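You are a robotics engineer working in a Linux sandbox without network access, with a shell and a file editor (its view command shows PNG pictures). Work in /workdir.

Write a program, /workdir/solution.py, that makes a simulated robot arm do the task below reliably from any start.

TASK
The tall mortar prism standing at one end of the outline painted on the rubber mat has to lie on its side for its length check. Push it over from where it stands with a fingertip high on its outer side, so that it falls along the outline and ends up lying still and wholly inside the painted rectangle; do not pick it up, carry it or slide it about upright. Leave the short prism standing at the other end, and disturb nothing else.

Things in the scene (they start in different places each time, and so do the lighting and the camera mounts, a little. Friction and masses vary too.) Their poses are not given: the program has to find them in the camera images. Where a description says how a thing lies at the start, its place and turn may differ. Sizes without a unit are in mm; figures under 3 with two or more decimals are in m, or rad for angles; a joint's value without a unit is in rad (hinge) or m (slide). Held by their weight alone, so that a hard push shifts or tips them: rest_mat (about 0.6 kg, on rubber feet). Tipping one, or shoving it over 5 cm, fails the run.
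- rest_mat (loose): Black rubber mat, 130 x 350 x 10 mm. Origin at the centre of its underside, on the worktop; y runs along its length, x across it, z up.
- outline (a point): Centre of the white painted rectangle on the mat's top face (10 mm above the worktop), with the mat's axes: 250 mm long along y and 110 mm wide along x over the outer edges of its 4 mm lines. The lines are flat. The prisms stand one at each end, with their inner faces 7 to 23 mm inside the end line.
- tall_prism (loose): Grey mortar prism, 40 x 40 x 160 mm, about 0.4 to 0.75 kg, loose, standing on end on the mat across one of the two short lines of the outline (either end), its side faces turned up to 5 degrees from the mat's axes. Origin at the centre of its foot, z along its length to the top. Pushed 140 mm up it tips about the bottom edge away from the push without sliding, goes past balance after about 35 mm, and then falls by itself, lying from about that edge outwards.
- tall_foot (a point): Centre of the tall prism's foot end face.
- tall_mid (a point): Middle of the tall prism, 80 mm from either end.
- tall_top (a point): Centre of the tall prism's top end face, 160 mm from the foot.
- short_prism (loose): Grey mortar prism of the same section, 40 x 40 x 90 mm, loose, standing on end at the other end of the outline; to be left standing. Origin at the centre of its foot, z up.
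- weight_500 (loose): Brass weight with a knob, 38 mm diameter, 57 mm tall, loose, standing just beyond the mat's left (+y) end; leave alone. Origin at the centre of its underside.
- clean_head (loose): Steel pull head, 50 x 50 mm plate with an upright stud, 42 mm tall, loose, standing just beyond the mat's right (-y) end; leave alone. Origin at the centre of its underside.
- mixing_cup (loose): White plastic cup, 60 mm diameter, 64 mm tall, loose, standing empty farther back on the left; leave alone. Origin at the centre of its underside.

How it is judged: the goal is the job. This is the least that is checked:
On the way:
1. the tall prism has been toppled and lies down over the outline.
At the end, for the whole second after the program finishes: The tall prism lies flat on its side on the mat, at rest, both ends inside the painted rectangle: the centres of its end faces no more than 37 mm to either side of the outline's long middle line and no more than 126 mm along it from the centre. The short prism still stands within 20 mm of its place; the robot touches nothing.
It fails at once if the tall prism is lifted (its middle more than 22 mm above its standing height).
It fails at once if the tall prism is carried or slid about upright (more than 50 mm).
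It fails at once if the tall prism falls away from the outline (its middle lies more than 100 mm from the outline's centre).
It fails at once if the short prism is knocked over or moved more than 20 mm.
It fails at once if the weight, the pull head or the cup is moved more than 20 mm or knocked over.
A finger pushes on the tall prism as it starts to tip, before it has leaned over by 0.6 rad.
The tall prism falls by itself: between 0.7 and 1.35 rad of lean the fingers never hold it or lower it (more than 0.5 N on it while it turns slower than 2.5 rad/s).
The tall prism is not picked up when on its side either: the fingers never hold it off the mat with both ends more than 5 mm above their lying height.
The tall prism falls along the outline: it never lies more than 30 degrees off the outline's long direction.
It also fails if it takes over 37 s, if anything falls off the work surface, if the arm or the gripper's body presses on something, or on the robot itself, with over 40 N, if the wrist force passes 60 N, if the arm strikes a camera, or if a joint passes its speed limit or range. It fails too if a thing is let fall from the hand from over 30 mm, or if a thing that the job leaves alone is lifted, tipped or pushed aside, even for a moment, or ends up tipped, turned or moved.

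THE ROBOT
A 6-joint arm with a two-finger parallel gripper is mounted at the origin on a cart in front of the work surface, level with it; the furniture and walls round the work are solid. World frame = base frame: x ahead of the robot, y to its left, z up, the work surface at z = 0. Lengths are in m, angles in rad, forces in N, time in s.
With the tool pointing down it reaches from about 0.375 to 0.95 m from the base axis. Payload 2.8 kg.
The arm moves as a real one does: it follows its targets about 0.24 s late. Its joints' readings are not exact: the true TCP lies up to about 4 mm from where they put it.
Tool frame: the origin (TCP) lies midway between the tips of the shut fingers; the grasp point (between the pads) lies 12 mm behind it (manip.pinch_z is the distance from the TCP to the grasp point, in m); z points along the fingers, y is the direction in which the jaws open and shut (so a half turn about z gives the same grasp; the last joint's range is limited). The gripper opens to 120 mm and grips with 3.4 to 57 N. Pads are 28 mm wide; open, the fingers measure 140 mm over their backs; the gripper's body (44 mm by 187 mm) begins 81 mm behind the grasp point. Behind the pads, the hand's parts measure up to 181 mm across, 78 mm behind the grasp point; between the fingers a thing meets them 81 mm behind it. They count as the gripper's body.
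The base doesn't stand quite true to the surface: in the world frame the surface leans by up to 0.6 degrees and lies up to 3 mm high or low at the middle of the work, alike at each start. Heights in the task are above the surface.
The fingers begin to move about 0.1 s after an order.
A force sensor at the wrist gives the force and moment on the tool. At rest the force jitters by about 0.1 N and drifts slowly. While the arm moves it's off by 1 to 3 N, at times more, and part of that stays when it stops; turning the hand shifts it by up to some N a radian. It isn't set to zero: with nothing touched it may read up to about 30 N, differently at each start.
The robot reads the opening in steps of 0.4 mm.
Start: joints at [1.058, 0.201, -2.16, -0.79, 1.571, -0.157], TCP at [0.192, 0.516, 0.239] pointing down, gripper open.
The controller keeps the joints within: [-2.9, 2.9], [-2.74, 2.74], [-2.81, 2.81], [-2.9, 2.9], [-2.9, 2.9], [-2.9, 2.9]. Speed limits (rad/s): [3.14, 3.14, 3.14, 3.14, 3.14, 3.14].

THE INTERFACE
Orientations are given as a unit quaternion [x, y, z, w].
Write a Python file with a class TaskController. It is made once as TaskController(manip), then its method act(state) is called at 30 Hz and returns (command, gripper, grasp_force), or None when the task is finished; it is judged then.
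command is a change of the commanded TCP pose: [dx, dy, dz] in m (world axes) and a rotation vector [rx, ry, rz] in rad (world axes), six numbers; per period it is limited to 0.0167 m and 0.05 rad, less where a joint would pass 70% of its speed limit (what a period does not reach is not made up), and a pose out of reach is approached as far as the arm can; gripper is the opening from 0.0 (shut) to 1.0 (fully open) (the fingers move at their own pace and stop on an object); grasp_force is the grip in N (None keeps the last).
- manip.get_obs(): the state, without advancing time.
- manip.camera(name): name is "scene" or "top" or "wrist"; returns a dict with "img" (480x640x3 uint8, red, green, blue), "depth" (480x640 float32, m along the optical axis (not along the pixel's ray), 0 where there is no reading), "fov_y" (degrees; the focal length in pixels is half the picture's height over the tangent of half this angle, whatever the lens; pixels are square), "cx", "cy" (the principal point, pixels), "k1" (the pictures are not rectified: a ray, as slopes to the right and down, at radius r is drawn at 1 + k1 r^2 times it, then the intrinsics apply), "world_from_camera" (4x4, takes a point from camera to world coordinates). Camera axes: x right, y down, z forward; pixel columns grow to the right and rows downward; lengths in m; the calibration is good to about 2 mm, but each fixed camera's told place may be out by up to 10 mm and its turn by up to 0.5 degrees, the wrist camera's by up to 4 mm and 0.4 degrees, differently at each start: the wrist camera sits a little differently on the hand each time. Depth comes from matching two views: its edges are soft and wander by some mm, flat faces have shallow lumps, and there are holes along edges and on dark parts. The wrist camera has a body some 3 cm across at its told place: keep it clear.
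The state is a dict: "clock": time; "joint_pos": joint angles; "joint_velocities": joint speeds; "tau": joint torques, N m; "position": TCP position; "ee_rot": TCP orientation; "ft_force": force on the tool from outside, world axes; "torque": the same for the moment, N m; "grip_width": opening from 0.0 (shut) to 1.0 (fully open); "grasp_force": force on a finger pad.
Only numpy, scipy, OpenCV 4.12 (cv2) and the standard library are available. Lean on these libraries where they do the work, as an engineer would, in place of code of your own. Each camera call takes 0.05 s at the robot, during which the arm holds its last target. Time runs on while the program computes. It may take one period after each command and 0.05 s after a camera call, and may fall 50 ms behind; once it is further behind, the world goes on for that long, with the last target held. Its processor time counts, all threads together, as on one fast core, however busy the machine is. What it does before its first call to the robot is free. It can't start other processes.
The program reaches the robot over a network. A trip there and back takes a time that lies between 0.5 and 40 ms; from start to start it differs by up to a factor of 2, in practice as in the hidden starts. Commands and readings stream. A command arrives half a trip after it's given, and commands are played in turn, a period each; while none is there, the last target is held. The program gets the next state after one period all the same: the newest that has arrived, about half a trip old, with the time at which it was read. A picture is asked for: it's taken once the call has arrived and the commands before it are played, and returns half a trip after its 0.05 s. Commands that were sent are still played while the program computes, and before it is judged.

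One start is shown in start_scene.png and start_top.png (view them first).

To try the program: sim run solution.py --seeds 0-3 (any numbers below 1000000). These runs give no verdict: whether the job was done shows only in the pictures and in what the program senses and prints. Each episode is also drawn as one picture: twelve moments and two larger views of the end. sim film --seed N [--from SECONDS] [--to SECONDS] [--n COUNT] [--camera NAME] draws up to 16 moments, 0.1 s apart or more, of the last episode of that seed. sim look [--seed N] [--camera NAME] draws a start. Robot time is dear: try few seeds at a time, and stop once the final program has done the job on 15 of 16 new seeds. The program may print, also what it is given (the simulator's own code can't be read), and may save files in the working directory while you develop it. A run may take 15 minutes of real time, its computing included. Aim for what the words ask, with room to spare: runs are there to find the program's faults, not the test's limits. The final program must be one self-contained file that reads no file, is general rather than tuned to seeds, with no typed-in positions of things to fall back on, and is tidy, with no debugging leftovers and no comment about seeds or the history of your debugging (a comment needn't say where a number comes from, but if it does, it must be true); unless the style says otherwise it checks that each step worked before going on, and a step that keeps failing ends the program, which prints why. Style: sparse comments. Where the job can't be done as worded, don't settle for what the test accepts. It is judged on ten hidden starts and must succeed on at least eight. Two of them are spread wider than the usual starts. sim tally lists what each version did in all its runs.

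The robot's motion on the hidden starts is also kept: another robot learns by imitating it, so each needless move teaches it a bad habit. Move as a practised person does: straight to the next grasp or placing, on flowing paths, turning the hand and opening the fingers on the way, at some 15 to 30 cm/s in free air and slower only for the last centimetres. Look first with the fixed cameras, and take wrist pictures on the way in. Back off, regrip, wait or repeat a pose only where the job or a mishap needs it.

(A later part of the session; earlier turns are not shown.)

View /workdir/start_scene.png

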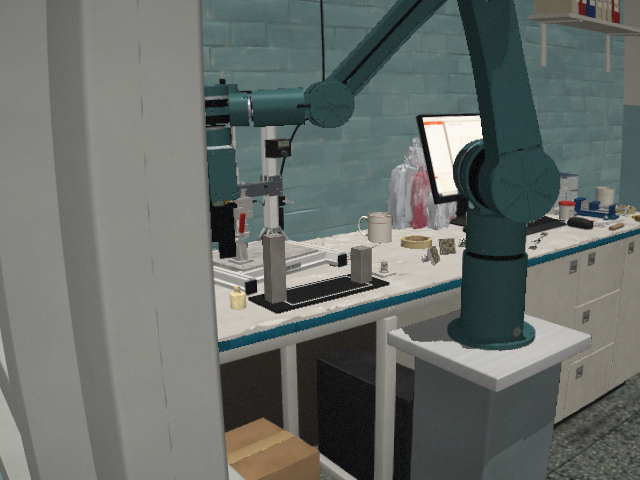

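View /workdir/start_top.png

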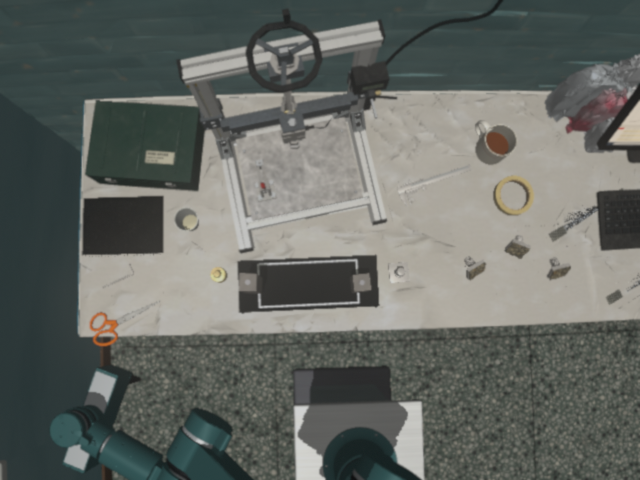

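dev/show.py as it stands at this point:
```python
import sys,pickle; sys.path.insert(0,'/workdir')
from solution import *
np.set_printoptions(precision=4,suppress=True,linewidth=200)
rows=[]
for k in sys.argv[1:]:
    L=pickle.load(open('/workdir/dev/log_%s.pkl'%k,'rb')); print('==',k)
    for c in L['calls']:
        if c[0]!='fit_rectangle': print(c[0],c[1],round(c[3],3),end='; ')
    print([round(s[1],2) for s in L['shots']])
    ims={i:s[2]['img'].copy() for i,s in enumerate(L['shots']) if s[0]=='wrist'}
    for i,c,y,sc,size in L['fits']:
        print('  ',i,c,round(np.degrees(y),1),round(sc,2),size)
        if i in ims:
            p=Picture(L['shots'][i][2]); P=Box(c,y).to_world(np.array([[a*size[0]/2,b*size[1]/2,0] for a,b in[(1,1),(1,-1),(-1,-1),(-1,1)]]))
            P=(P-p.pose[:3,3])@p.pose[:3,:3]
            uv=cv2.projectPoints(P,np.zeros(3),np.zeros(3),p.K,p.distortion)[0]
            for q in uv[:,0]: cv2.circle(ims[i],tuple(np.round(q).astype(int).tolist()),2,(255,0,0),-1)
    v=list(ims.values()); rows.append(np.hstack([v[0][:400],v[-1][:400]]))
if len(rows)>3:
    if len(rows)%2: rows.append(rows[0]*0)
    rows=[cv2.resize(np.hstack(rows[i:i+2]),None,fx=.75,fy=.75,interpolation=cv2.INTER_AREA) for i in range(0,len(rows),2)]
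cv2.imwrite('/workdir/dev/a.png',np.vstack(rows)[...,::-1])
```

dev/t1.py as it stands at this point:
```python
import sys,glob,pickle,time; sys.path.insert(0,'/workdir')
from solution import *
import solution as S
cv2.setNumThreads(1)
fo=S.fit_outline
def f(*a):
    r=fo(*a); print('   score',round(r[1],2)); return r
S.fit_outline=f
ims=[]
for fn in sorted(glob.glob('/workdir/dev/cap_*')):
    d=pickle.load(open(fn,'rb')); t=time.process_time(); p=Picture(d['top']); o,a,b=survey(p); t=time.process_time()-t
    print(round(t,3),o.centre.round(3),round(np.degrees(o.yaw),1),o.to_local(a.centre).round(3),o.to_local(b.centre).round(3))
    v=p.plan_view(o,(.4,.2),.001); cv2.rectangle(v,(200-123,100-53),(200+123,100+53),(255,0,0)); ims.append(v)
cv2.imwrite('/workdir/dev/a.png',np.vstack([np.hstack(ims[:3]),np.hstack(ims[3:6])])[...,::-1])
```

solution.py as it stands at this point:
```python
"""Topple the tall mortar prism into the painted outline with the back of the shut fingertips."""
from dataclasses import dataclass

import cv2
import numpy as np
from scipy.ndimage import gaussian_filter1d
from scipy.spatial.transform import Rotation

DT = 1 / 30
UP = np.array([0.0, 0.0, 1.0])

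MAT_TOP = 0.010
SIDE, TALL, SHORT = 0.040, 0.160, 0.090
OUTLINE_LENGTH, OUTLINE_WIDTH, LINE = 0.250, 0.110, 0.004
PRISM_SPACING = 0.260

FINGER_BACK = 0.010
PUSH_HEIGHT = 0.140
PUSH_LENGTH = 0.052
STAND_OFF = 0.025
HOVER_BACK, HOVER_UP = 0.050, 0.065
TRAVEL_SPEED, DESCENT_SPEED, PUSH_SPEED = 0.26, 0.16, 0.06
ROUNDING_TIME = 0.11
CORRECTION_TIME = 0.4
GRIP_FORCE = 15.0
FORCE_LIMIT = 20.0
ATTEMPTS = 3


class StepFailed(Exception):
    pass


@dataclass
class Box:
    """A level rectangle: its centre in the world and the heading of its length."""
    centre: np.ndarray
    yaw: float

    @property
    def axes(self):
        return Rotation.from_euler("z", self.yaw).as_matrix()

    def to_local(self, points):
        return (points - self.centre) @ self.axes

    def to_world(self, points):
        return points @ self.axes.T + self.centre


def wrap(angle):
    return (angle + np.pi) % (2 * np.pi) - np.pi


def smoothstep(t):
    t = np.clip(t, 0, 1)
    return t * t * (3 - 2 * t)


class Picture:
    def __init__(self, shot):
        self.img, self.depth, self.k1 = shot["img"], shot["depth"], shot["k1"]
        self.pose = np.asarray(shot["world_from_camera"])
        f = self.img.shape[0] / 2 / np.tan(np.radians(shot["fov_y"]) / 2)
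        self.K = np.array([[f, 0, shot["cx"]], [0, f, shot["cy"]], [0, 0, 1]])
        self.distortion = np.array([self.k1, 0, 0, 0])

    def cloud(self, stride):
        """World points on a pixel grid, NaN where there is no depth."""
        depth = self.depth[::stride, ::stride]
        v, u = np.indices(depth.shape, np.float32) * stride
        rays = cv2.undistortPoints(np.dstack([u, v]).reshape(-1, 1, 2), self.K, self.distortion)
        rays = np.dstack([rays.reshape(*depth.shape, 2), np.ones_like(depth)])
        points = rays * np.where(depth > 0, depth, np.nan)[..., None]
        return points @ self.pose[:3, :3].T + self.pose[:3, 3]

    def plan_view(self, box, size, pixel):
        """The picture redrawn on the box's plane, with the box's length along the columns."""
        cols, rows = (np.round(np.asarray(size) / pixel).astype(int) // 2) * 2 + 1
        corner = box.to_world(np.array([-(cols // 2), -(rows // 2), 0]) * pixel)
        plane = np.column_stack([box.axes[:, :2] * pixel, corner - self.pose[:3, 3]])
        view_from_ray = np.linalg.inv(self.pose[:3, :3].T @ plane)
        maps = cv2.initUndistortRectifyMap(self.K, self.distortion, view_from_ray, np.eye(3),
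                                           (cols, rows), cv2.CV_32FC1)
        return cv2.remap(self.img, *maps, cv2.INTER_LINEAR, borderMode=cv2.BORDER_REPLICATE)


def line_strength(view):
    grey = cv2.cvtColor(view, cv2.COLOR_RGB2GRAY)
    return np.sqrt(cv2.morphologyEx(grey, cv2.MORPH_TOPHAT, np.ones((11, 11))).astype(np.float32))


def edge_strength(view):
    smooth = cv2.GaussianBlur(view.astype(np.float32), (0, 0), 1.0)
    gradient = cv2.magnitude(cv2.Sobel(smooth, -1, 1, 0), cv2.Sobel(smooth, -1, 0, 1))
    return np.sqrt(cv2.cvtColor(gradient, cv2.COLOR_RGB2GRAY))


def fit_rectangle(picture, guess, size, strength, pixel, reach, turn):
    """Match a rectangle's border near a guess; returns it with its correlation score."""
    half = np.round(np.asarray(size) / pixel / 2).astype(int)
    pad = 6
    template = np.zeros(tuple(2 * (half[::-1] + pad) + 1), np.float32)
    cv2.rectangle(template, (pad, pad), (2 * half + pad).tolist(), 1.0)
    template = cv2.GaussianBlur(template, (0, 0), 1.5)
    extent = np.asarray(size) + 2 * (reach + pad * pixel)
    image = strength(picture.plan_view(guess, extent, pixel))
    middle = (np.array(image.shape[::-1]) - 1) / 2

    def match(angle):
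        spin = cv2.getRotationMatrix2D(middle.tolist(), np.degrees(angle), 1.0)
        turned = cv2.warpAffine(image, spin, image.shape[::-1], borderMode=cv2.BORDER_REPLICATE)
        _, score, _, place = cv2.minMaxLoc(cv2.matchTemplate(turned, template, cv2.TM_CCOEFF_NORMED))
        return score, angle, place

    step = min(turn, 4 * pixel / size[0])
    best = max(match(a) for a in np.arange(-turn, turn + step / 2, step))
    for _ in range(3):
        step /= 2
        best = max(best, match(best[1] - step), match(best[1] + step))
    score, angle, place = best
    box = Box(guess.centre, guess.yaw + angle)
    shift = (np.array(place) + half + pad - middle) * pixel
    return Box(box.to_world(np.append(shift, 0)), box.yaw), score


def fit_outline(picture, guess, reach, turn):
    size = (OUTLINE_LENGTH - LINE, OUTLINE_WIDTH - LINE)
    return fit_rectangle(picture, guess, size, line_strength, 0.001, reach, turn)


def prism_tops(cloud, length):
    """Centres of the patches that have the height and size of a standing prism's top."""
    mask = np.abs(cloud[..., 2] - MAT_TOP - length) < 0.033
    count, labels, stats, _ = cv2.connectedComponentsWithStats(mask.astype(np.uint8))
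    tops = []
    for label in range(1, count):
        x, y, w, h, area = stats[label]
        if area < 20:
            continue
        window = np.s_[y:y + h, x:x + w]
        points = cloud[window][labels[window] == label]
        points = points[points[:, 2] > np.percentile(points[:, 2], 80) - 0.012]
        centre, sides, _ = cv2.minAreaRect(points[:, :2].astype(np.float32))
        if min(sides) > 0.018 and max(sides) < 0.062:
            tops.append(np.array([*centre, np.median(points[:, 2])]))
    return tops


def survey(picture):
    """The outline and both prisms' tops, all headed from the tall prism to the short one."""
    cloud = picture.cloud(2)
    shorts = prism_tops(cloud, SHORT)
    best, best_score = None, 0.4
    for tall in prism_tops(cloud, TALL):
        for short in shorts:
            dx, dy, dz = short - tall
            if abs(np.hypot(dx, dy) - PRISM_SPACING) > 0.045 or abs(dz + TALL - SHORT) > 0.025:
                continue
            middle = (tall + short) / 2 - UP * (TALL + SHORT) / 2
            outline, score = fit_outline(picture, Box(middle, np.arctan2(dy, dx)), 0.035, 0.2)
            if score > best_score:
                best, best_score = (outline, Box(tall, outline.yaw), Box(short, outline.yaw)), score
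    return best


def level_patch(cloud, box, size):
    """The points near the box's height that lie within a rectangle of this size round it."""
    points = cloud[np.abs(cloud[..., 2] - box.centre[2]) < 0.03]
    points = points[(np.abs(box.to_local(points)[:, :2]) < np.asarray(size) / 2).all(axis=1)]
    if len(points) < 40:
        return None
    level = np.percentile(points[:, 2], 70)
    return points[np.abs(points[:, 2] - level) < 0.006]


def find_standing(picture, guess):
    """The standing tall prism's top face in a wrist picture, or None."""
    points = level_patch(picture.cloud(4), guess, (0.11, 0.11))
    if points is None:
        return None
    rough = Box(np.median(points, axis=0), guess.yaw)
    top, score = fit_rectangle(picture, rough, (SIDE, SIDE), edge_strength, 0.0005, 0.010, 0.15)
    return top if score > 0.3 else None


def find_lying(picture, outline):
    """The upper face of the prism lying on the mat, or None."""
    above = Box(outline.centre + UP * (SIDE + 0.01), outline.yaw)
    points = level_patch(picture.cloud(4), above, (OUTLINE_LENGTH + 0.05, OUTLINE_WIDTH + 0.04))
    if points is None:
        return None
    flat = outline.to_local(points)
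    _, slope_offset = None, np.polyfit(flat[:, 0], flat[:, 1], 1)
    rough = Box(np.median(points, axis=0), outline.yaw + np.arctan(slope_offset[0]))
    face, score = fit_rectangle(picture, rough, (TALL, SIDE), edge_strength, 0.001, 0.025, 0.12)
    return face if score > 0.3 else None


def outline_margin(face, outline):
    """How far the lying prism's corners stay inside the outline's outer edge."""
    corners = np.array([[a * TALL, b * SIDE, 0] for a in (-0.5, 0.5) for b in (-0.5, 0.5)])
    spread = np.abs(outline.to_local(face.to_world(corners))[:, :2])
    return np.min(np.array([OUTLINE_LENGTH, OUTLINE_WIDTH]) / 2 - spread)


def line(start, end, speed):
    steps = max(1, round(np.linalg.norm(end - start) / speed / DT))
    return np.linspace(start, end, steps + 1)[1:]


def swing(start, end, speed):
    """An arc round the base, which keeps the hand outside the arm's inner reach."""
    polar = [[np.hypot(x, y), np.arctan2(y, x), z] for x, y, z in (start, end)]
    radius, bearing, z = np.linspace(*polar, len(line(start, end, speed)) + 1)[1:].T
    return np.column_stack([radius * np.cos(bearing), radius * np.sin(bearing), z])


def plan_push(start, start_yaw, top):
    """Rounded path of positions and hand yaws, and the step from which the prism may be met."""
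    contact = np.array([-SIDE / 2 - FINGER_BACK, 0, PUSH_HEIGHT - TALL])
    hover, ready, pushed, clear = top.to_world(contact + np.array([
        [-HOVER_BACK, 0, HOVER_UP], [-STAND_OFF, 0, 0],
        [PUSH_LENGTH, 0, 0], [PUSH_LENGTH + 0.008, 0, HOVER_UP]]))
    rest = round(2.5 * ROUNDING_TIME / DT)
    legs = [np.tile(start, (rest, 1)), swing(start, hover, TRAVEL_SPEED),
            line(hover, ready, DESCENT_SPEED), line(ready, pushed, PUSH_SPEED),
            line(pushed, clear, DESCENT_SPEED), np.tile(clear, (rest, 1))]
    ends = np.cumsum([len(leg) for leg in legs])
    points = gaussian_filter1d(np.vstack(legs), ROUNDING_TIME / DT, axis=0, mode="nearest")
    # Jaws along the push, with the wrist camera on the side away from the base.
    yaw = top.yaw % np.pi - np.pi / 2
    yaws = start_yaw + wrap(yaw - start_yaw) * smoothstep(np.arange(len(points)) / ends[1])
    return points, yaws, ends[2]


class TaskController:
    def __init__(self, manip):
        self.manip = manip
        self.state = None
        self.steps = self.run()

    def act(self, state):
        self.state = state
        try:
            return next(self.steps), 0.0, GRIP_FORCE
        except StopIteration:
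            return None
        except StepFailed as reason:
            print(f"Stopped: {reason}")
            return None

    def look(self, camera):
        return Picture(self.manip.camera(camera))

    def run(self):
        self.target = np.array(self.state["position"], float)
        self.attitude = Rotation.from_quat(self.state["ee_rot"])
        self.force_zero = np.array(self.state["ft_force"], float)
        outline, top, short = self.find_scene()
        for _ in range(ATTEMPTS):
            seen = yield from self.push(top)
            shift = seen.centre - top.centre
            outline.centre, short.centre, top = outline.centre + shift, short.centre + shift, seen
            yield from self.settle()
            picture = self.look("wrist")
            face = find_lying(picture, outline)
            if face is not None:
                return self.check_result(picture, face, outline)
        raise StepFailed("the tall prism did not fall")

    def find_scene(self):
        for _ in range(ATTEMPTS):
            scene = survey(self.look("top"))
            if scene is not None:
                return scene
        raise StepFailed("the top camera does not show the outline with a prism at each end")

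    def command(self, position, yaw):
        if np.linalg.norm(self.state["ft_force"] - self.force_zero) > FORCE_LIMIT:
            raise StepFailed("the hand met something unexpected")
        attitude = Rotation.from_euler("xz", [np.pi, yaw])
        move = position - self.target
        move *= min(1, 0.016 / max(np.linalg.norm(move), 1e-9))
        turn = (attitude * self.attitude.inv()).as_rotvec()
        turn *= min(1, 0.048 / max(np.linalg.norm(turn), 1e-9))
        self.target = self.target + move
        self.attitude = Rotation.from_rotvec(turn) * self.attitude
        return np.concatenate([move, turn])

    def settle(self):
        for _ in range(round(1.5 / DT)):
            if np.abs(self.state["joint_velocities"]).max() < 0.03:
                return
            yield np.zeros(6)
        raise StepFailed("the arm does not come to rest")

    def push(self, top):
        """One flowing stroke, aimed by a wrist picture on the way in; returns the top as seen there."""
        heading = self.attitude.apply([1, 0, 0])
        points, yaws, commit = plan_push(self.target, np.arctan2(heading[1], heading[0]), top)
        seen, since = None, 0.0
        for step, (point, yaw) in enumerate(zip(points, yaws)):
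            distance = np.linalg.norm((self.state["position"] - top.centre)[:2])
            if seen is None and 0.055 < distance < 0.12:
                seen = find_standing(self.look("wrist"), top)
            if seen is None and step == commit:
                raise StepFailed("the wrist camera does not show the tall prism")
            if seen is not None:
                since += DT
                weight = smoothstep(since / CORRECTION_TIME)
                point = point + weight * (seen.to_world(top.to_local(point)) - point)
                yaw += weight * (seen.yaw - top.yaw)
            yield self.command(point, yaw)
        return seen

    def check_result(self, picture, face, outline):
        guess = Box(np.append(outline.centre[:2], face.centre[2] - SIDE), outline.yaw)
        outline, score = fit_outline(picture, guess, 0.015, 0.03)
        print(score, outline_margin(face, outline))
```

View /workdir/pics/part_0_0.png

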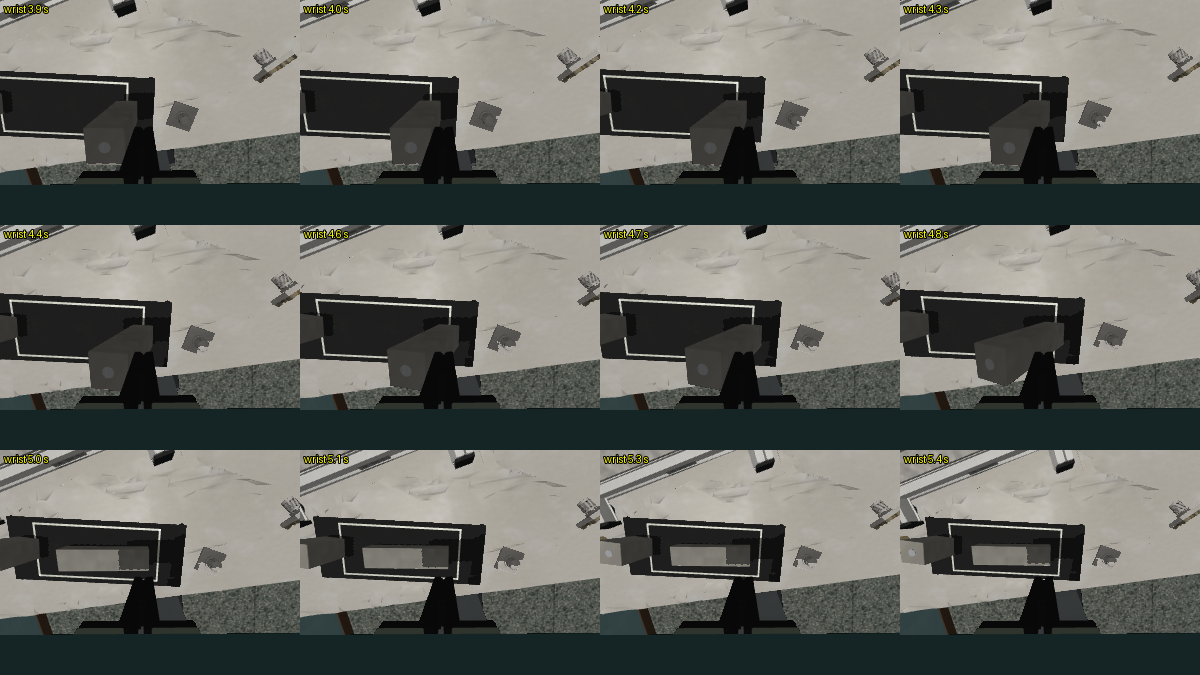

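```bash
cd /workdir; python3 - <<'E'
s=open('solution.py').read()
def rep(a,b):
    global s
    assert s.count(a)==1,a
    s=s.replace(a,b)
rep("PUSH_LENGTH = 0.052","PUSH_LENGTH = 0.058")
rep("0.26, 0.16, 0.06","0.25, 0.16, 0.06")
rep('''        self.img, self.depth, self.k1 = shot["img"], shot["depth"], shot["k1"]''','''        self.img, self.depth = shot["img"], shot["depth"]''')
rep("np.array([self.k1, 0, 0, 0])",'np.array([shot["k1"], 0, 0, 0])')
rep('''def prism_tops(cloud, length):
    """Centres of the patches that have the height and size of a standing prism's top."""
    mask = np.abs(cloud[..., 2] - MAT_TOP - length) < 0.033
''','''def prism_tops(cloud, height):
    """Centres of the patches near this height that have the size of a prism's end face."""
    mask = np.abs(cloud[..., 2] - height) < 0.022
''')
rep("area < 20","area < 12")
rep("min(sides) > 0.018","min(sides) > 0.014")
rep('''"""The outline and both prisms' tops, all headed from the tall prism to the short one."""
    cloud = picture.cloud(2)
    shorts = prism_tops(cloud, SHORT)
''','''"""The outline and the tall prism's top, both headed towards the short prism, or None."""
    cloud = picture.cloud(2)
    heights = cloud[..., 2]
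    mat_level = np.median(heights[np.abs(heights) < 0.035]) + MAT_TOP
    shorts = prism_tops(cloud, mat_level + SHORT)
''')
rep("prism_tops(cloud, TALL)","prism_tops(cloud, mat_level + TALL)")
rep('''            dx, dy, dz = short - tall
            if abs(np.hypot(dx, dy) - PRISM_SPACING) > 0.045 or abs(dz + TALL - SHORT) > 0.025:
''','''            dx, dy, _ = short - tall
            if abs(np.hypot(dx, dy) - PRISM_SPACING) > 0.05:
''')
rep("(outline, Box(tall, outline.yaw), Box(short, outline.yaw)), score","(outline, Box(tall, outline.yaw)), score")
a=s.index("def find_lying"); b=s.index("def outline_margin")
s=s[:a]+'''def find_lying(picture, outline):
    """The upper face of the prism lying on the mat, or None."""
    fall_zone = Box(outline.to_world(np.array([-0.035, 0, SIDE + 0.01])), outline.yaw)
    points = level_patch(picture.cloud(4), fall_zone, (TALL + 0.06, OUTLINE_WIDTH + 0.02))
    if points is None:
        return None
    along, across, _ = outline.to_local(points).T
    if np.ptp(along) < TALL / 2:
        return None
    rough = Box(np.median(points, axis=0), outline.yaw + np.arctan(np.polyfit(along, across, 1)[0]))
    face, score = fit_rectangle(picture, rough, (TALL, SIDE), edge_strength, 0.001, 0.03, 0.12)
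    return face if score > 0.3 else None


'''+s[b:]
a=s.index("def swing"); b=s.index("def plan_push")
s=s[:a]+'''def swing(start, end, speed):
    """An arc round the base that takes up its final radius early, so the prism comes into view."""
    first, last = (np.array([np.hypot(x, y), np.arctan2(y, x), z]) for x, y, z in (start, end))
    t = np.linspace(0, 1, len(line(start, end, speed)) + 1)[1:]
    radius, bearing, z = (first + np.column_stack([t * (2 - t), t, t]) * (last - first)).T
    return np.column_stack([radius * np.cos(bearing), radius * np.sin(bearing), z])


'''+s[b:]
a=s.index("        outline, top, short = self"); b=s.index("    def find_scene")
s=s[:a]+'''        outline, top = self.find_scene()
        for _ in range(ATTEMPTS):
            seen = yield from self.push(top)
            yield from self.settle()
            if seen is None:
                trouble = "the wrist camera does not show the standing prism"
                continue
            outline.centre, top = outline.centre + seen.centre - top.centre, seen
            picture = self.look("wrist")
            face = find_lying(picture, outline)
            if face is not None:
                self.check_result(picture, face, outline)
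                return
            trouble = "the tall prism is not seen lying on the mat after the push"
            if level_patch(picture.cloud(4), top, (0.08, 0.08)) is None:
                break
        raise StepFailed(trouble)

'''+s[b:]
rep('''"""One flowing stroke, aimed by a wrist picture on the way in; returns the top as seen there."""''','''"""One flowing stroke, aimed by a wrist picture on the way in.

        Returns the prism's top as seen there, or stops short with None if it was not seen.
        """''')
rep('''                raise StepFailed("the wrist camera does not show the tall prism")''','''                return None''')
rep('''        print(score, outline_margin(face, outline))
''','''        if score < 0.4:
            raise StepFailed("the prism is down, but the outline is not seen to check it against")
        margin = outline_margin(face, outline)
        if margin < 0:
            raise StepFailed(f"the prism lies {-margin * 1000:.0f} mm over the outline's edge")
        skew = np.degrees(abs(wrap(face.yaw - outline.yaw)))
        print(f"The prism lies {margin * 1000:.0f} mm inside the outline, {skew:.1f} degrees off its axis.")
''')
open('solution.py','w').write(s)
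E
sed -i 's/o,a,b=survey/o,a=survey/; s/,o.to_local(b.centre).round(3)//' dev/t1.py; python3 dev/t1.py
cat solution.py dev/wrap.py > dev/dbg.py; sim run dev/dbg.py --seeds 10-15 | tee dev/out.txt; python3 dev/show.py $(grep -o 'log [0-9]*' dev/out.txt | cut -c5-)
```

View /workdir/dev/a.png

```text
   score 0.09
   score 0.78
0.268 [0.45  0.204 0.021] 80.5 [-0.126  0.005  0.162]
   score 0.78
0.141 [0.451 0.17  0.015] 92.0 [-0.134 -0.004  0.162]
   score 0.77
0.136 [0.456 0.085 0.014] 78.5 [-0.12  -0.001  0.161]
   score 0.11
   score 0.78
0.271 [0.444 0.141 0.008] 100.3 [-0.135 -0.004  0.16 ]
   score 0.09
   score 0.79
0.246 [0.441 0.121 0.004] -95.2 [-0.125 -0.008  0.16 ]
   score 0.09
   score 0.79
0.238 [0.453 0.214 0.002] -89.9 [-0.133 -0.003  0.157]
seed 10: ran (5.73 s, 0.07 s of it while the program computed)
  peaks (forces smoothed over 0.04 s; joint_speed as a share of its limit): {'wrist_N': 1.15, 'joint_speed': 0.26}
  printed:
    The prism lies 14 mm inside the outline, 2.1 degrees off its axis.
    log 615655
seed 11: ran (5.88 s, 0.09 s of it while the program computed)
  peaks (forces smoothed over 0.04 s; joint_speed as a share of its limit): {'wrist_N': 1.28, 'joint_speed': 0.28}
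  printed:
    The prism lies 6 mm inside the outline, 3.6 degrees off its axis.
    log 201551
seed 12: ran (6.78 s, 0.12 s of it while the program computed)
  peaks (forces smoothed over 0.04 s; joint_speed as a share of its limit): {'wrist_N': 1.46, 'joint_speed': 0.18}
  printed:
    The prism lies 17 mm inside the outline, 4.1 degrees off its axis.
    log 487043
seed 13: ran (6.92 s, 0.07 s of it while the program computed)
  peaks (forces smoothed over 0.04 s; joint_speed as a share of its limit): {'wrist_N': 1.32, 'joint_speed': 0.19}
  printed:
    The prism lies 13 mm inside the outline, 5.3 degrees off its axis.
    log 444152
seed 14: ran (5.76 s, 0.1 s of it while the program computed)
  peaks (forces smoothed over 0.04 s; joint_speed as a share of its limit): {'wrist_N': 0.88, 'joint_speed': 0.2}
  printed:
    The prism lies 13 mm inside the outline, 2.3 degrees off its axis.
    log 219156
seed 15: ran (5.73 s, 0.11 s of it while the program computed)
  peaks (forces smoothed over 0.04 s; joint_speed as a share of its limit): {'wrist_N': 1.27, 'joint_speed': 0.2}
  printed:
    The prism lies 18 mm inside the outline, 0.2 degrees off its axis.
    log 132852
seed 10 drawn, picture: /workdir/pics/film_14_10.png
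seed 11 drawn, picture: /workdir/pics/film_14_11.png
seed 12 drawn, picture: /workdir/pics/film_14_12.png
seed 13 drawn, picture: /workdir/pics/film_14_13.png
seed 14 drawn, picture: /workdir/pics/film_14_14.png
seed 15 drawn, picture: /workdir/pics/film_14_15.png
6 run
== 615655
survey 0 0.215; find_standing 1 0.02; find_lying 2 0.032; [0.0, 1.59, 4.38]
   0 [0.5603 0.2842 0.0135] -23.6 0.1 (0.246, 0.106)
   0 [0.4213 0.1452 0.0101] -91.1 0.79 (0.246, 0.106)
   1 [0.4287 0.2761 0.1693] -91.8 0.73 (0.04, 0.04)
   2 [0.4238 0.1734 0.0495] -92.5 0.79 (0.16, 0.04)
   2 [0.4232 0.1435 0.0095] -90.4 0.89 (0.246, 0.106)
== 201551
survey 0 0.184; find_standing 1 0.015; find_lying 2 0.028; [0.0, 1.74, 4.53]
   0 [0.5109 0.2135 0.0163] -12.2 0.12 (0.246, 0.106)
   0 [0.4233 0.1288 0.0135] -100.7 0.78 (0.246, 0.106)
   1 [0.4558 0.2653 0.1716] -102.2 0.69 (0.04, 0.04)
   2 [0.4309 0.1667 0.052 ] -104.1 0.63 (0.16, 0.04)
   2 [0.4355 0.1278 0.012 ] -100.5 0.91 (0.246, 0.106)
== 487043
survey 0 0.235; find_standing 1 0.024; find_lying 2 0.032; [0.0, 2.01, 5.43]
   0 [0.5757 0.1405 0.0137] 33.3 0.1 (0.246, 0.106)
   0 [0.4497 0.2417 0.0082] 82.3 0.79 (0.246, 0.106)
   1 [0.4429 0.1114 0.1756] 78.7 0.7 (0.04, 0.04)
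   2 [0.4623 0.2094 0.0552] 79.0 0.84 (0.16, 0.04)
   2 [0.4523 0.2342 0.0152] 83.0 0.86 (0.246, 0.106)
== 444152
survey 0 0.184; find_standing 1 0.028; find_lying 2 0.035; [0.0, 2.15, 5.58]
   0 [0.5918 0.1229 0.024 ] 45.6 0.11 (0.246, 0.106)
   0 [0.448  0.1829 0.0153] 84.4 0.78 (0.246, 0.106)
   1 [0.4379 0.0537 0.1756] 79.3 0.72 (0.04, 0.04)
   2 [0.4547 0.1506 0.0545] 79.7 0.69 (0.16, 0.04)
   2 [0.4419 0.1741 0.0145] 85.0 0.85 (0.246, 0.106)
== 219156
survey 0 0.247; find_standing 1 0.02; find_lying 2 0.04; [0.0, 1.65, 4.41]
   0 [0.5234 0.2098 0.0084] 5.2 0.09 (0.246, 0.106)
   0 [0.4472 0.131  0.0099] -81.4 0.77 (0.246, 0.106)
   1 [0.4335 0.2522 0.172 ] -79.6 0.8 (0.04, 0.04)
   2 [0.4524 0.1523 0.0524] -79.3 0.86 (0.16, 0.04)
   2 [0.4518 0.1204 0.0124] -81.6 0.88 (0.246, 0.106)
== 132852
survey 0 0.176; find_standing 1 0.016; find_lying 2 0.032; [0.0, 1.62, 4.38]
   0 [0.5178 0.2172 0.0212] -1.2 0.16 (0.246, 0.106)
   0 [0.4581 0.1578 0.0149] -79.3 0.79 (0.246, 0.106)
   1 [0.4337 0.2796 0.1738] -78.9 0.61 (0.04, 0.04)
   2 [0.4517 0.1812 0.0542] -78.8 0.87 (0.16, 0.04)
   2 [0.4607 0.1559 0.0142] -79.0 0.89 (0.246, 0.106)
```

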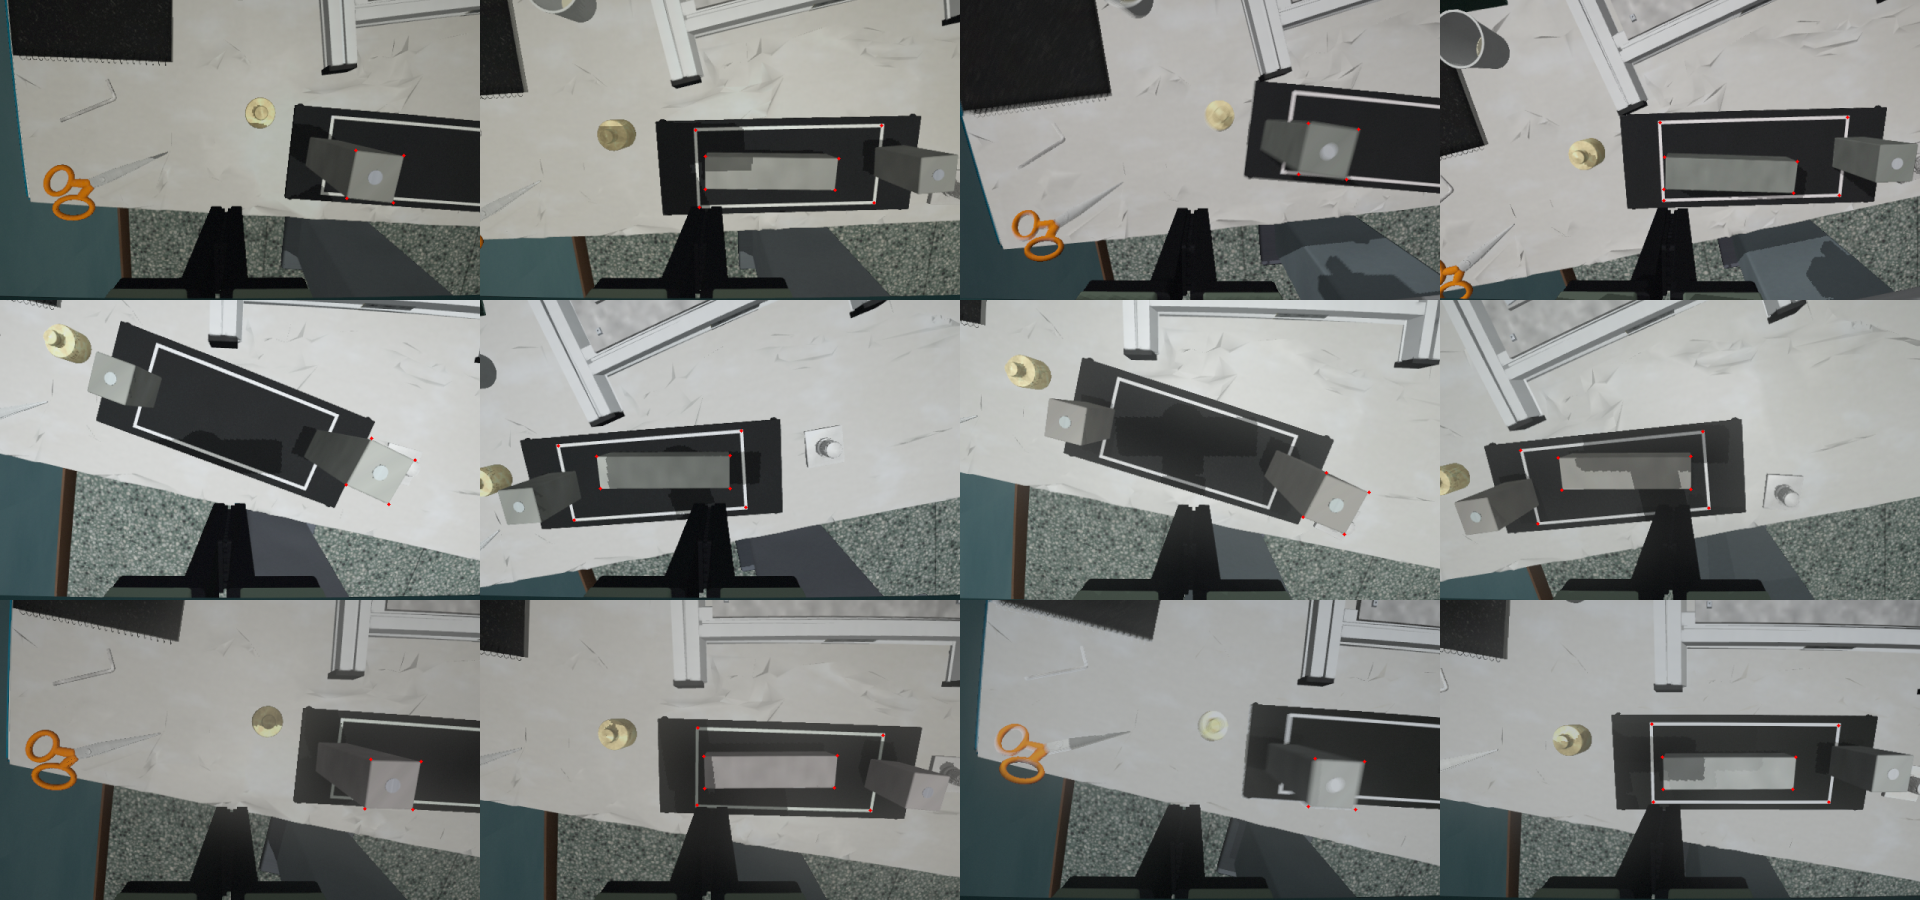

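```bash
cd /workdir; cat solution.py - > dev/fault.py <<'E'

_pp, _fs, _n = plan_push, find_standing, [0]
def plan_push(*a):
    global PUSH_LENGTH
    _n[0]+=1; print('attempt',_n[0])
    PUSH_LENGTH = -0.012 if _n[0]==2 else 0.058
    return _pp(*a)
def find_standing(*a):
    return None if _n[0]==1 else _fs(*a)
E
sim run dev/fault.py --seeds 20; sim run solution.py --seeds 1000-1015 | grep -v -e printed -e drawn; ls pics
```

```text
seed 20: ran (10.36 s, 0.11 s of it while the program computed)
  peaks (forces smoothed over 0.04 s; joint_speed as a share of its limit): {'wrist_N': 1.93, 'joint_speed': 0.17}
  printed:
    attempt 1
    attempt 2
    attempt 3
    The prism lies 22 mm inside the outline, 4.4 degrees off its axis.
seed 20 drawn, picture: /workdir/pics/film_15_20.png
1 run
seed 1000: ran (6.89 s)
  peaks (forces smoothed over 0.04 s; joint_speed as a share of its limit): {'wrist_N': 1.05, 'joint_speed': 0.19}
    The prism lies 21 mm inside the outline, 2.5 degrees off its axis.
seed 1001: ran (7.69 s)
  peaks (forces smoothed over 0.04 s; joint_speed as a share of its limit): {'wrist_N': 1.58, 'joint_speed': 0.16}
    The prism lies 11 mm inside the outline, 3.9 degrees off its axis.
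seed 1002: ran (5.8 s, 0.07 s of it while the program computed)
  peaks (forces smoothed over 0.04 s; joint_speed as a share of its limit): {'wrist_N': 1.18, 'joint_speed': 0.25}
    The prism lies 14 mm inside the outline, 3.5 degrees off its axis.
seed 1003: ran (7.02 s, 0.1 s of it while the program computed)
  peaks (forces smoothed over 0.04 s; joint_speed as a share of its limit): {'wrist_N': 1.37, 'joint_speed': 0.17}
    The prism lies 19 mm inside the outline, 0.9 degrees off its axis.
seed 1004: ran (6.02 s, 0.09 s of it while the program computed)
  peaks (forces smoothed over 0.04 s; joint_speed as a share of its limit): {'wrist_N': 1.42, 'joint_speed': 0.21}
    The prism lies 10 mm inside the outline, 0.7 degrees off its axis.
seed 1005: ran (5.76 s)
  peaks (forces smoothed over 0.04 s; joint_speed as a share of its limit): {'wrist_N': 1.38, 'joint_speed': 0.22}
    The prism lies 7 mm inside the outline, 0.0 degrees off its axis.
seed 1006: ran (7.26 s)
  peaks (forces smoothed over 0.04 s; joint_speed as a share of its limit): {'wrist_N': 1.2, 'joint_speed': 0.18}
    The prism lies 15 mm inside the outline, 1.4 degrees off its axis.
seed 1007: ran (5.77 s, 0.12 s of it while the program computed)
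  peaks (forces smoothed over 0.04 s; joint_speed as a share of its limit): {'wrist_N': 1.35, 'joint_speed': 0.31}
    The prism lies 9 mm inside the outline, 3.0 degrees off its axis.
seed 1008: ran (5.46 s)
  peaks (forces smoothed over 0.04 s; joint_speed as a share of its limit): {'wrist_N': 1.17, 'joint_speed': 0.24}
    The prism lies 7 mm inside the outline, 4.6 degrees off its axis.
seed 1009: ran (5.97 s, 0.07 s of it while the program computed)
  peaks (forces smoothed over 0.04 s; joint_speed as a share of its limit): {'wrist_N': 1.45, 'joint_speed': 0.22}
    The prism lies 15 mm inside the outline, 0.0 degrees off its axis.
seed 1010: ran (5.88 s, 0.09 s of it while the program computed)
  peaks (forces smoothed over 0.04 s; joint_speed as a share of its limit): {'wrist_N': 1.13, 'joint_speed': 0.16}
    The prism lies 11 mm inside the outline, 0.7 degrees off its axis.
seed 1011: ran (5.99 s, 0.1 s of it while the program computed)
  peaks (forces smoothed over 0.04 s; joint_speed as a share of its limit): {'wrist_N': 1.16, 'joint_speed': 0.26}
    The prism lies 16 mm inside the outline, 4.5 degrees off its axis.
seed 1012: ran (5.86 s)
  peaks (forces smoothed over 0.04 s; joint_speed as a share of its limit): {'wrist_N': 1.02, 'joint_speed': 0.16}
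    The prism lies 12 mm inside the outline, 3.4 degrees off its axis.
seed 1013: ran (7.42 s)
  peaks (forces smoothed over 0.04 s; joint_speed as a share of its limit): {'wrist_N': 1.66, 'joint_speed': 0.18}
    The prism lies 17 mm inside the outline, 0.6 degrees off its axis.
seed 1014: ran (5.88 s, 0.09 s of it while the program computed)
  peaks (forces smoothed over 0.04 s; joint_speed as a share of its limit): {'wrist_N': 1.18, 'joint_speed': 0.16}
    The prism lies 19 mm inside the outline, 1.5 degrees off its axis.
seed 1015: ran (6.92 s)
  peaks (forces smoothed over 0.04 s; joint_speed as a share of its limit): {'wrist_N': 1.33, 'joint_speed': 0.2}
    The prism lies 14 mm inside the outline, 1.6 degrees off its axis.
16 run
film_14_10.png
film_14_11.png
film_14_12.png
film_14_13.png
film_14_14.png
film_14_15.png
film_15_20.png
film_31_1000.png
film_31_1001.png
film_31_1002.png
film_31_1003.png
film_31_1004.png
film_31_1005.png
film_31_1006.png
film_31_1007.png
film_31_1008.png
film_31_1009.png
film_31_1010.png
film_31_1011.png
film_31_1012.png
film_31_1013.png
film_31_1014.png
film_31_1015.png
film_7_0.png
film_8_4.png
part_0_0.png
```

```bash
cd /workdir; python3 - <<'E'
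import cv2,numpy as np
t=[]
for s in range(1000,1016):
    im=cv2.imread(f'pics/film_31_{s}.png'); a=cv2.resize(im[675:1050,:600],(480,300),interpolation=cv2.INTER_AREA)
    cv2.putText(a,str(s),(5,35),0,.7,(0,255,255),2); t.append(a)
cv2.imwrite('dev/a.png',np.vstack([np.hstack(t[i:i+4]) for i in range(0,16,4)]))
E
sim tally; cat solution.py | sed -n 195,330p
```

View /workdir/dev/a.png

View /workdir/pics/film_31_1001.png

```text
version 1, dev/probe.py: 6 runs, on seeds 0-5; peak wrist force 0 N, highest fall 0 mm, largest shift of a thing to be left alone 0 mm
version 2, dev/dbg.py: 2 runs, on seeds 0,4; peak wrist force 1 N, highest fall 0 mm, largest shift of a thing to be left alone 0 mm
version 3, dev/dbg.py: 6 runs, on seeds 10-15; peak wrist force 2 N, highest fall 0 mm, largest shift of a thing to be left alone 0 mm
version 4, dev/fault.py: 1 runs, on seeds 20; peak wrist force 2 N, highest fall 0 mm, largest shift of a thing to be left alone 0 mm
version 5, solution.py as it stands: 16 runs, on seeds 1000-1015; peak wrist force 2 N, highest fall 0 mm, largest shift of a thing to be left alone 0 mm
    along, across, _ = outline.to_local(points).T
    if np.ptp(along) < TALL / 2:
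        return None
    rough = Box(np.median(points, axis=0), outline.yaw + np.arctan(np.polyfit(along, across, 1)[0]))
    face, score = fit_rectangle(picture, rough, (TALL, SIDE), edge_strength, 0.001, 0.03, 0.12)
    return face if score > 0.3 else None


def outline_margin(face, outline):
    """How far the lying prism's corners stay inside the outline's outer edge."""
    corners = np.array([[a * TALL, b * SIDE, 0] for a in (-0.5, 0.5) for b in (-0.5, 0.5)])
    spread = np.abs(outline.to_local(face.to_world(corners))[:, :2])
    return np.min(np.array([OUTLINE_LENGTH, OUTLINE_WIDTH]) / 2 - spread)


def line(start, end, speed):
    steps = max(1, round(np.linalg.norm(end - start) / speed / DT))
    return np.linspace(start, end, steps + 1)[1:]


def swing(start, end, speed):
    """An arc round the base that takes up its final radius early, so the prism comes into view."""
    first, last = (np.array([np.hypot(x, y), np.arctan2(y, x), z]) for x, y, z in (start, end))
    t = np.linspace(0, 1, len(line(start, end, speed)) + 1)[1:]
    radius, bearing, z = (first + np.column_stack([t * (2 - t), t, t]) * (last - first)).T
    return np.column_stack([radius * np.cos(bearing), radius * np.sin(bearing), z])


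def plan_push(start, start_yaw, top):
    """Rounded path of positions and hand yaws, and the step from which the prism may be met."""
    contact = np.array([-SIDE / 2 - FINGER_BACK, 0, PUSH_HEIGHT - TALL])
    hover, ready, pushed, clear = top.to_world(contact + np.array([
        [-HOVER_BACK, 0, HOVER_UP], [-STAND_OFF, 0, 0],
        [PUSH_LENGTH, 0, 0], [PUSH_LENGTH + 0.008, 0, HOVER_UP]]))
    rest = round(2.5 * ROUNDING_TIME / DT)
    legs = [np.tile(start, (rest, 1)), swing(start, hover, TRAVEL_SPEED),
            line(hover, ready, DESCENT_SPEED), line(ready, pushed, PUSH_SPEED),
            line(pushed, clear, DESCENT_SPEED), np.tile(clear, (rest, 1))]
    ends = np.cumsum([len(leg) for leg in legs])
    points = gaussian_filter1d(np.vstack(legs), ROUNDING_TIME / DT, axis=0, mode="nearest")
    # Jaws along the push, with the wrist camera on the side away from the base.
    yaw = top.yaw % np.pi - np.pi / 2
    yaws = start_yaw + wrap(yaw - start_yaw) * smoothstep(np.arange(len(points)) / ends[1])
    return points, yaws, ends[2]


class TaskController:
    def __init__(self, manip):
        self.manip = manip
        self.state = None
        self.steps = self.run()

    def act(self, state):
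        self.state = state
        try:
            return next(self.steps), 0.0, GRIP_FORCE
        except StopIteration:
            return None
        except StepFailed as reason:
            print(f"Stopped: {reason}")
            return None

    def look(self, camera):
        return Picture(self.manip.camera(camera))

    def run(self):
        self.target = np.array(self.state["position"], float)
        self.attitude = Rotation.from_quat(self.state["ee_rot"])
        self.force_zero = np.array(self.state["ft_force"], float)
        outline, top = self.find_scene()
        for _ in range(ATTEMPTS):
            seen = yield from self.push(top)
            yield from self.settle()
            if seen is None:
                trouble = "the wrist camera does not show the standing prism"
                continue
            outline.centre, top = outline.centre + seen.centre - top.centre, seen
            picture = self.look("wrist")
            face = find_lying(picture, outline)
            if face is not None:
                self.check_result(picture, face, outline)
                return
            trouble = "the tall prism is not seen lying on the mat after the push"
            if level_patch(picture.cloud(4), top, (0.08, 0.08)) is None:
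                break
        raise StepFailed(trouble)

    def find_scene(self):
        for _ in range(ATTEMPTS):
            scene = survey(self.look("top"))
            if scene is not None:
                return scene
        raise StepFailed("the top camera does not show the outline with a prism at each end")

    def command(self, position, yaw):
        if np.linalg.norm(self.state["ft_force"] - self.force_zero) > FORCE_LIMIT:
            raise StepFailed("the hand met something unexpected")
        attitude = Rotation.from_euler("xz", [np.pi, yaw])
        move = position - self.target
        move *= min(1, 0.016 / max(np.linalg.norm(move), 1e-9))
        turn = (attitude * self.attitude.inv()).as_rotvec()
        turn *= min(1, 0.048 / max(np.linalg.norm(turn), 1e-9))
        self.target = self.target + move
        self.attitude = Rotation.from_rotvec(turn) * self.attitude
        return np.concatenate([move, turn])

    def settle(self):
        for _ in range(round(1.5 / DT)):
            if np.abs(self.state["joint_velocities"]).max() < 0.03:
                return
            yield np.zeros(6)
        raise StepFailed("the arm does not come to rest")

    def push(self, top):
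        """One flowing stroke, aimed by a wrist picture on the way in.

        Returns the prism's top as seen there, or stops short with None if it was not seen.
        """
        heading = self.attitude.apply([1, 0, 0])
        points, yaws, commit = plan_push(self.target, np.arctan2(heading[1], heading[0]), top)
        seen, since = None, 0.0
        for step, (point, yaw) in enumerate(zip(points, yaws)):
            distance = np.linalg.norm((self.state["position"] - top.centre)[:2])
            if seen is None and 0.055 < distance < 0.12:
                seen = find_standing(self.look("wrist"), top)
            if seen is None and step == commit:
                return None
            if seen is not None:
                since += DT
                weight = smoothstep(since / CORRECTION_TIME)
                point = point + weight * (seen.to_world(top.to_local(point)) - point)
                yaw += weight * (seen.yaw - top.yaw)
            yield self.command(point, yaw)
        return seen

    def check_result(self, picture, face, outline):
```

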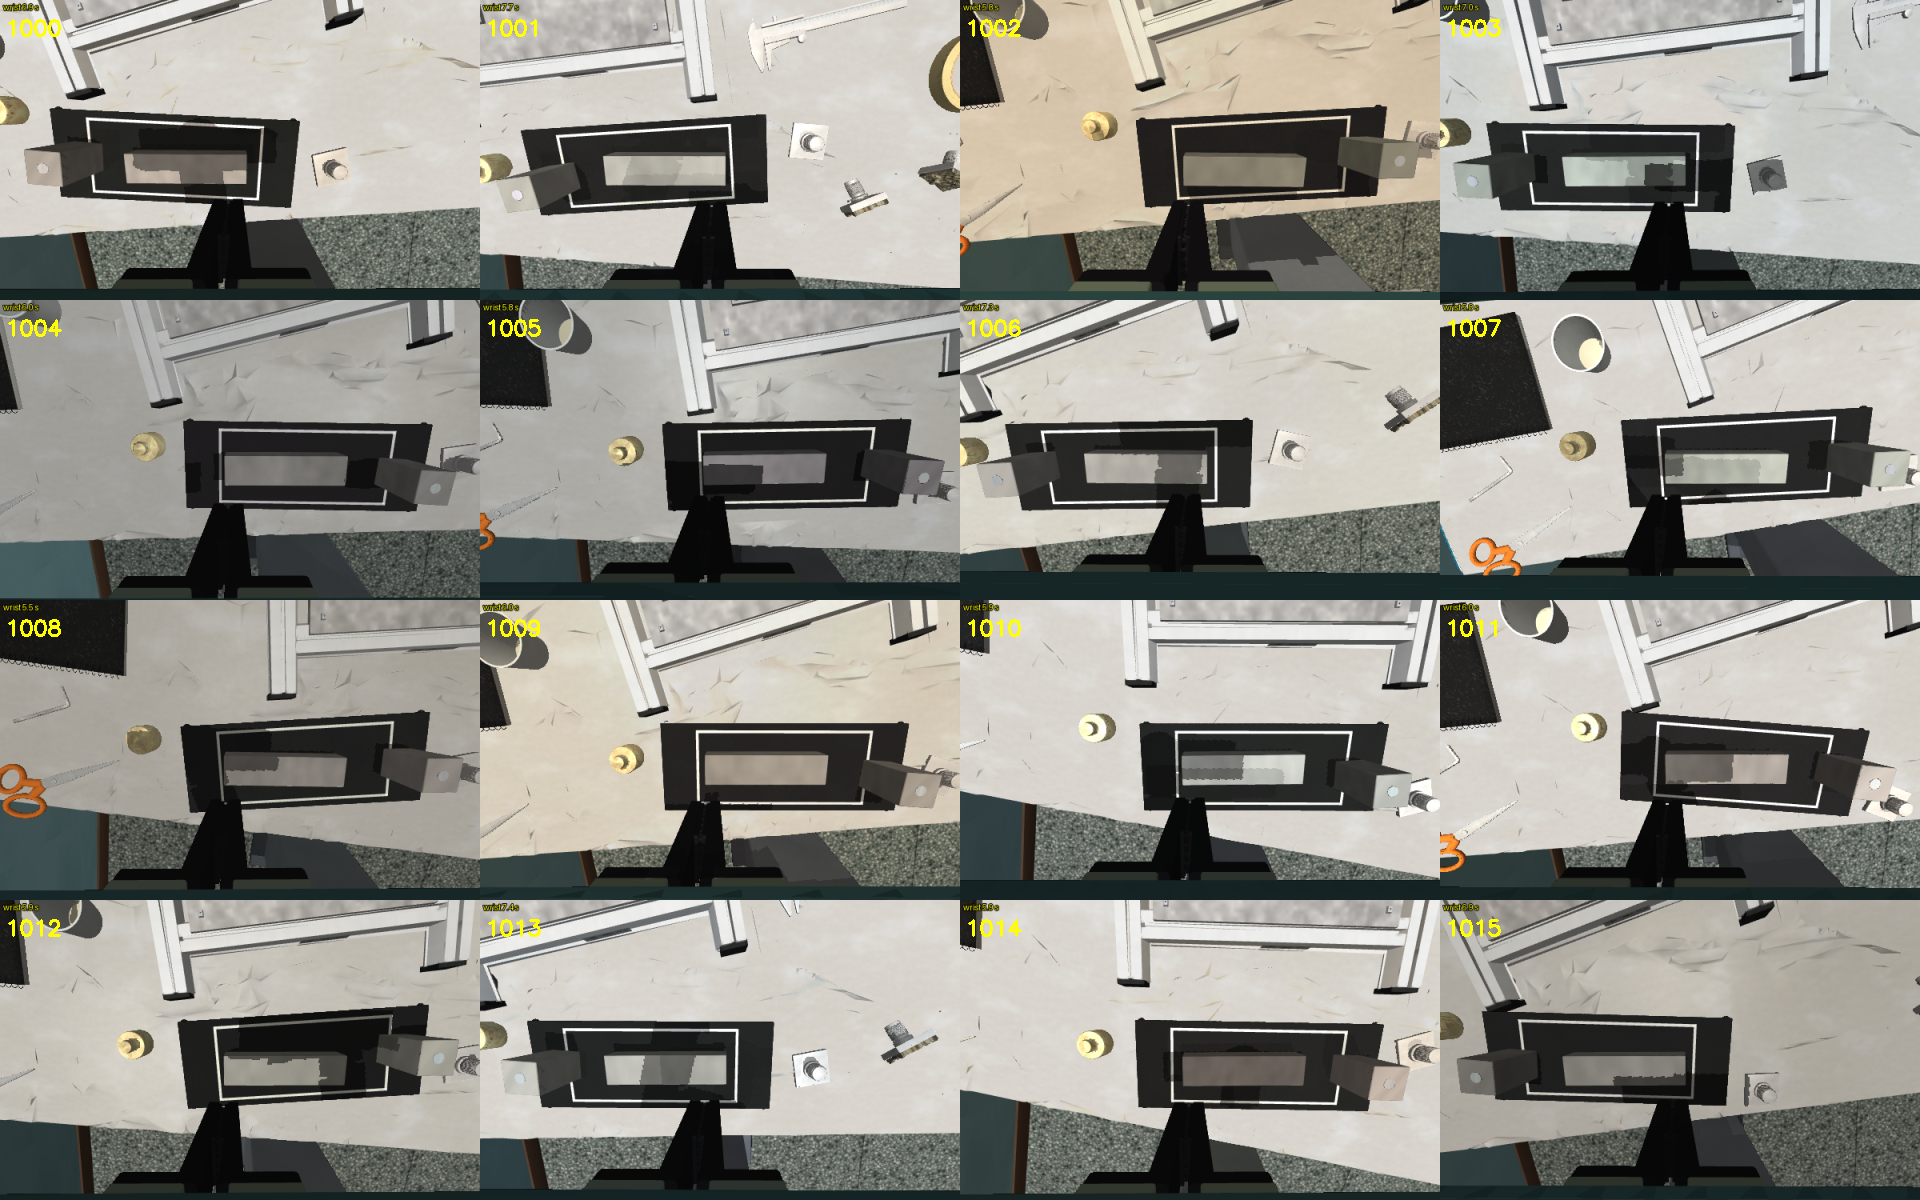

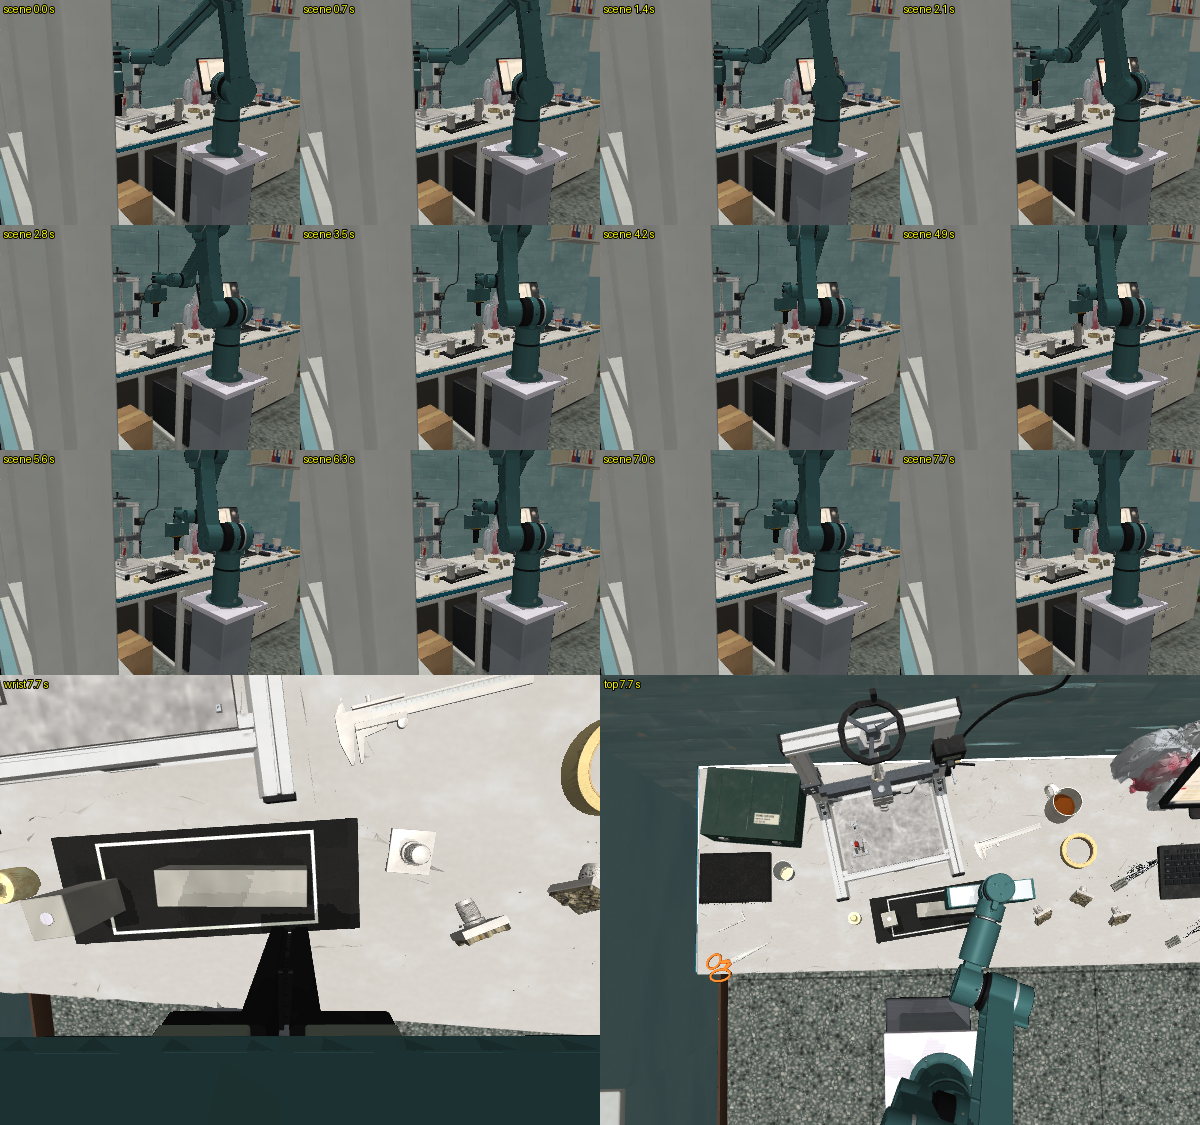

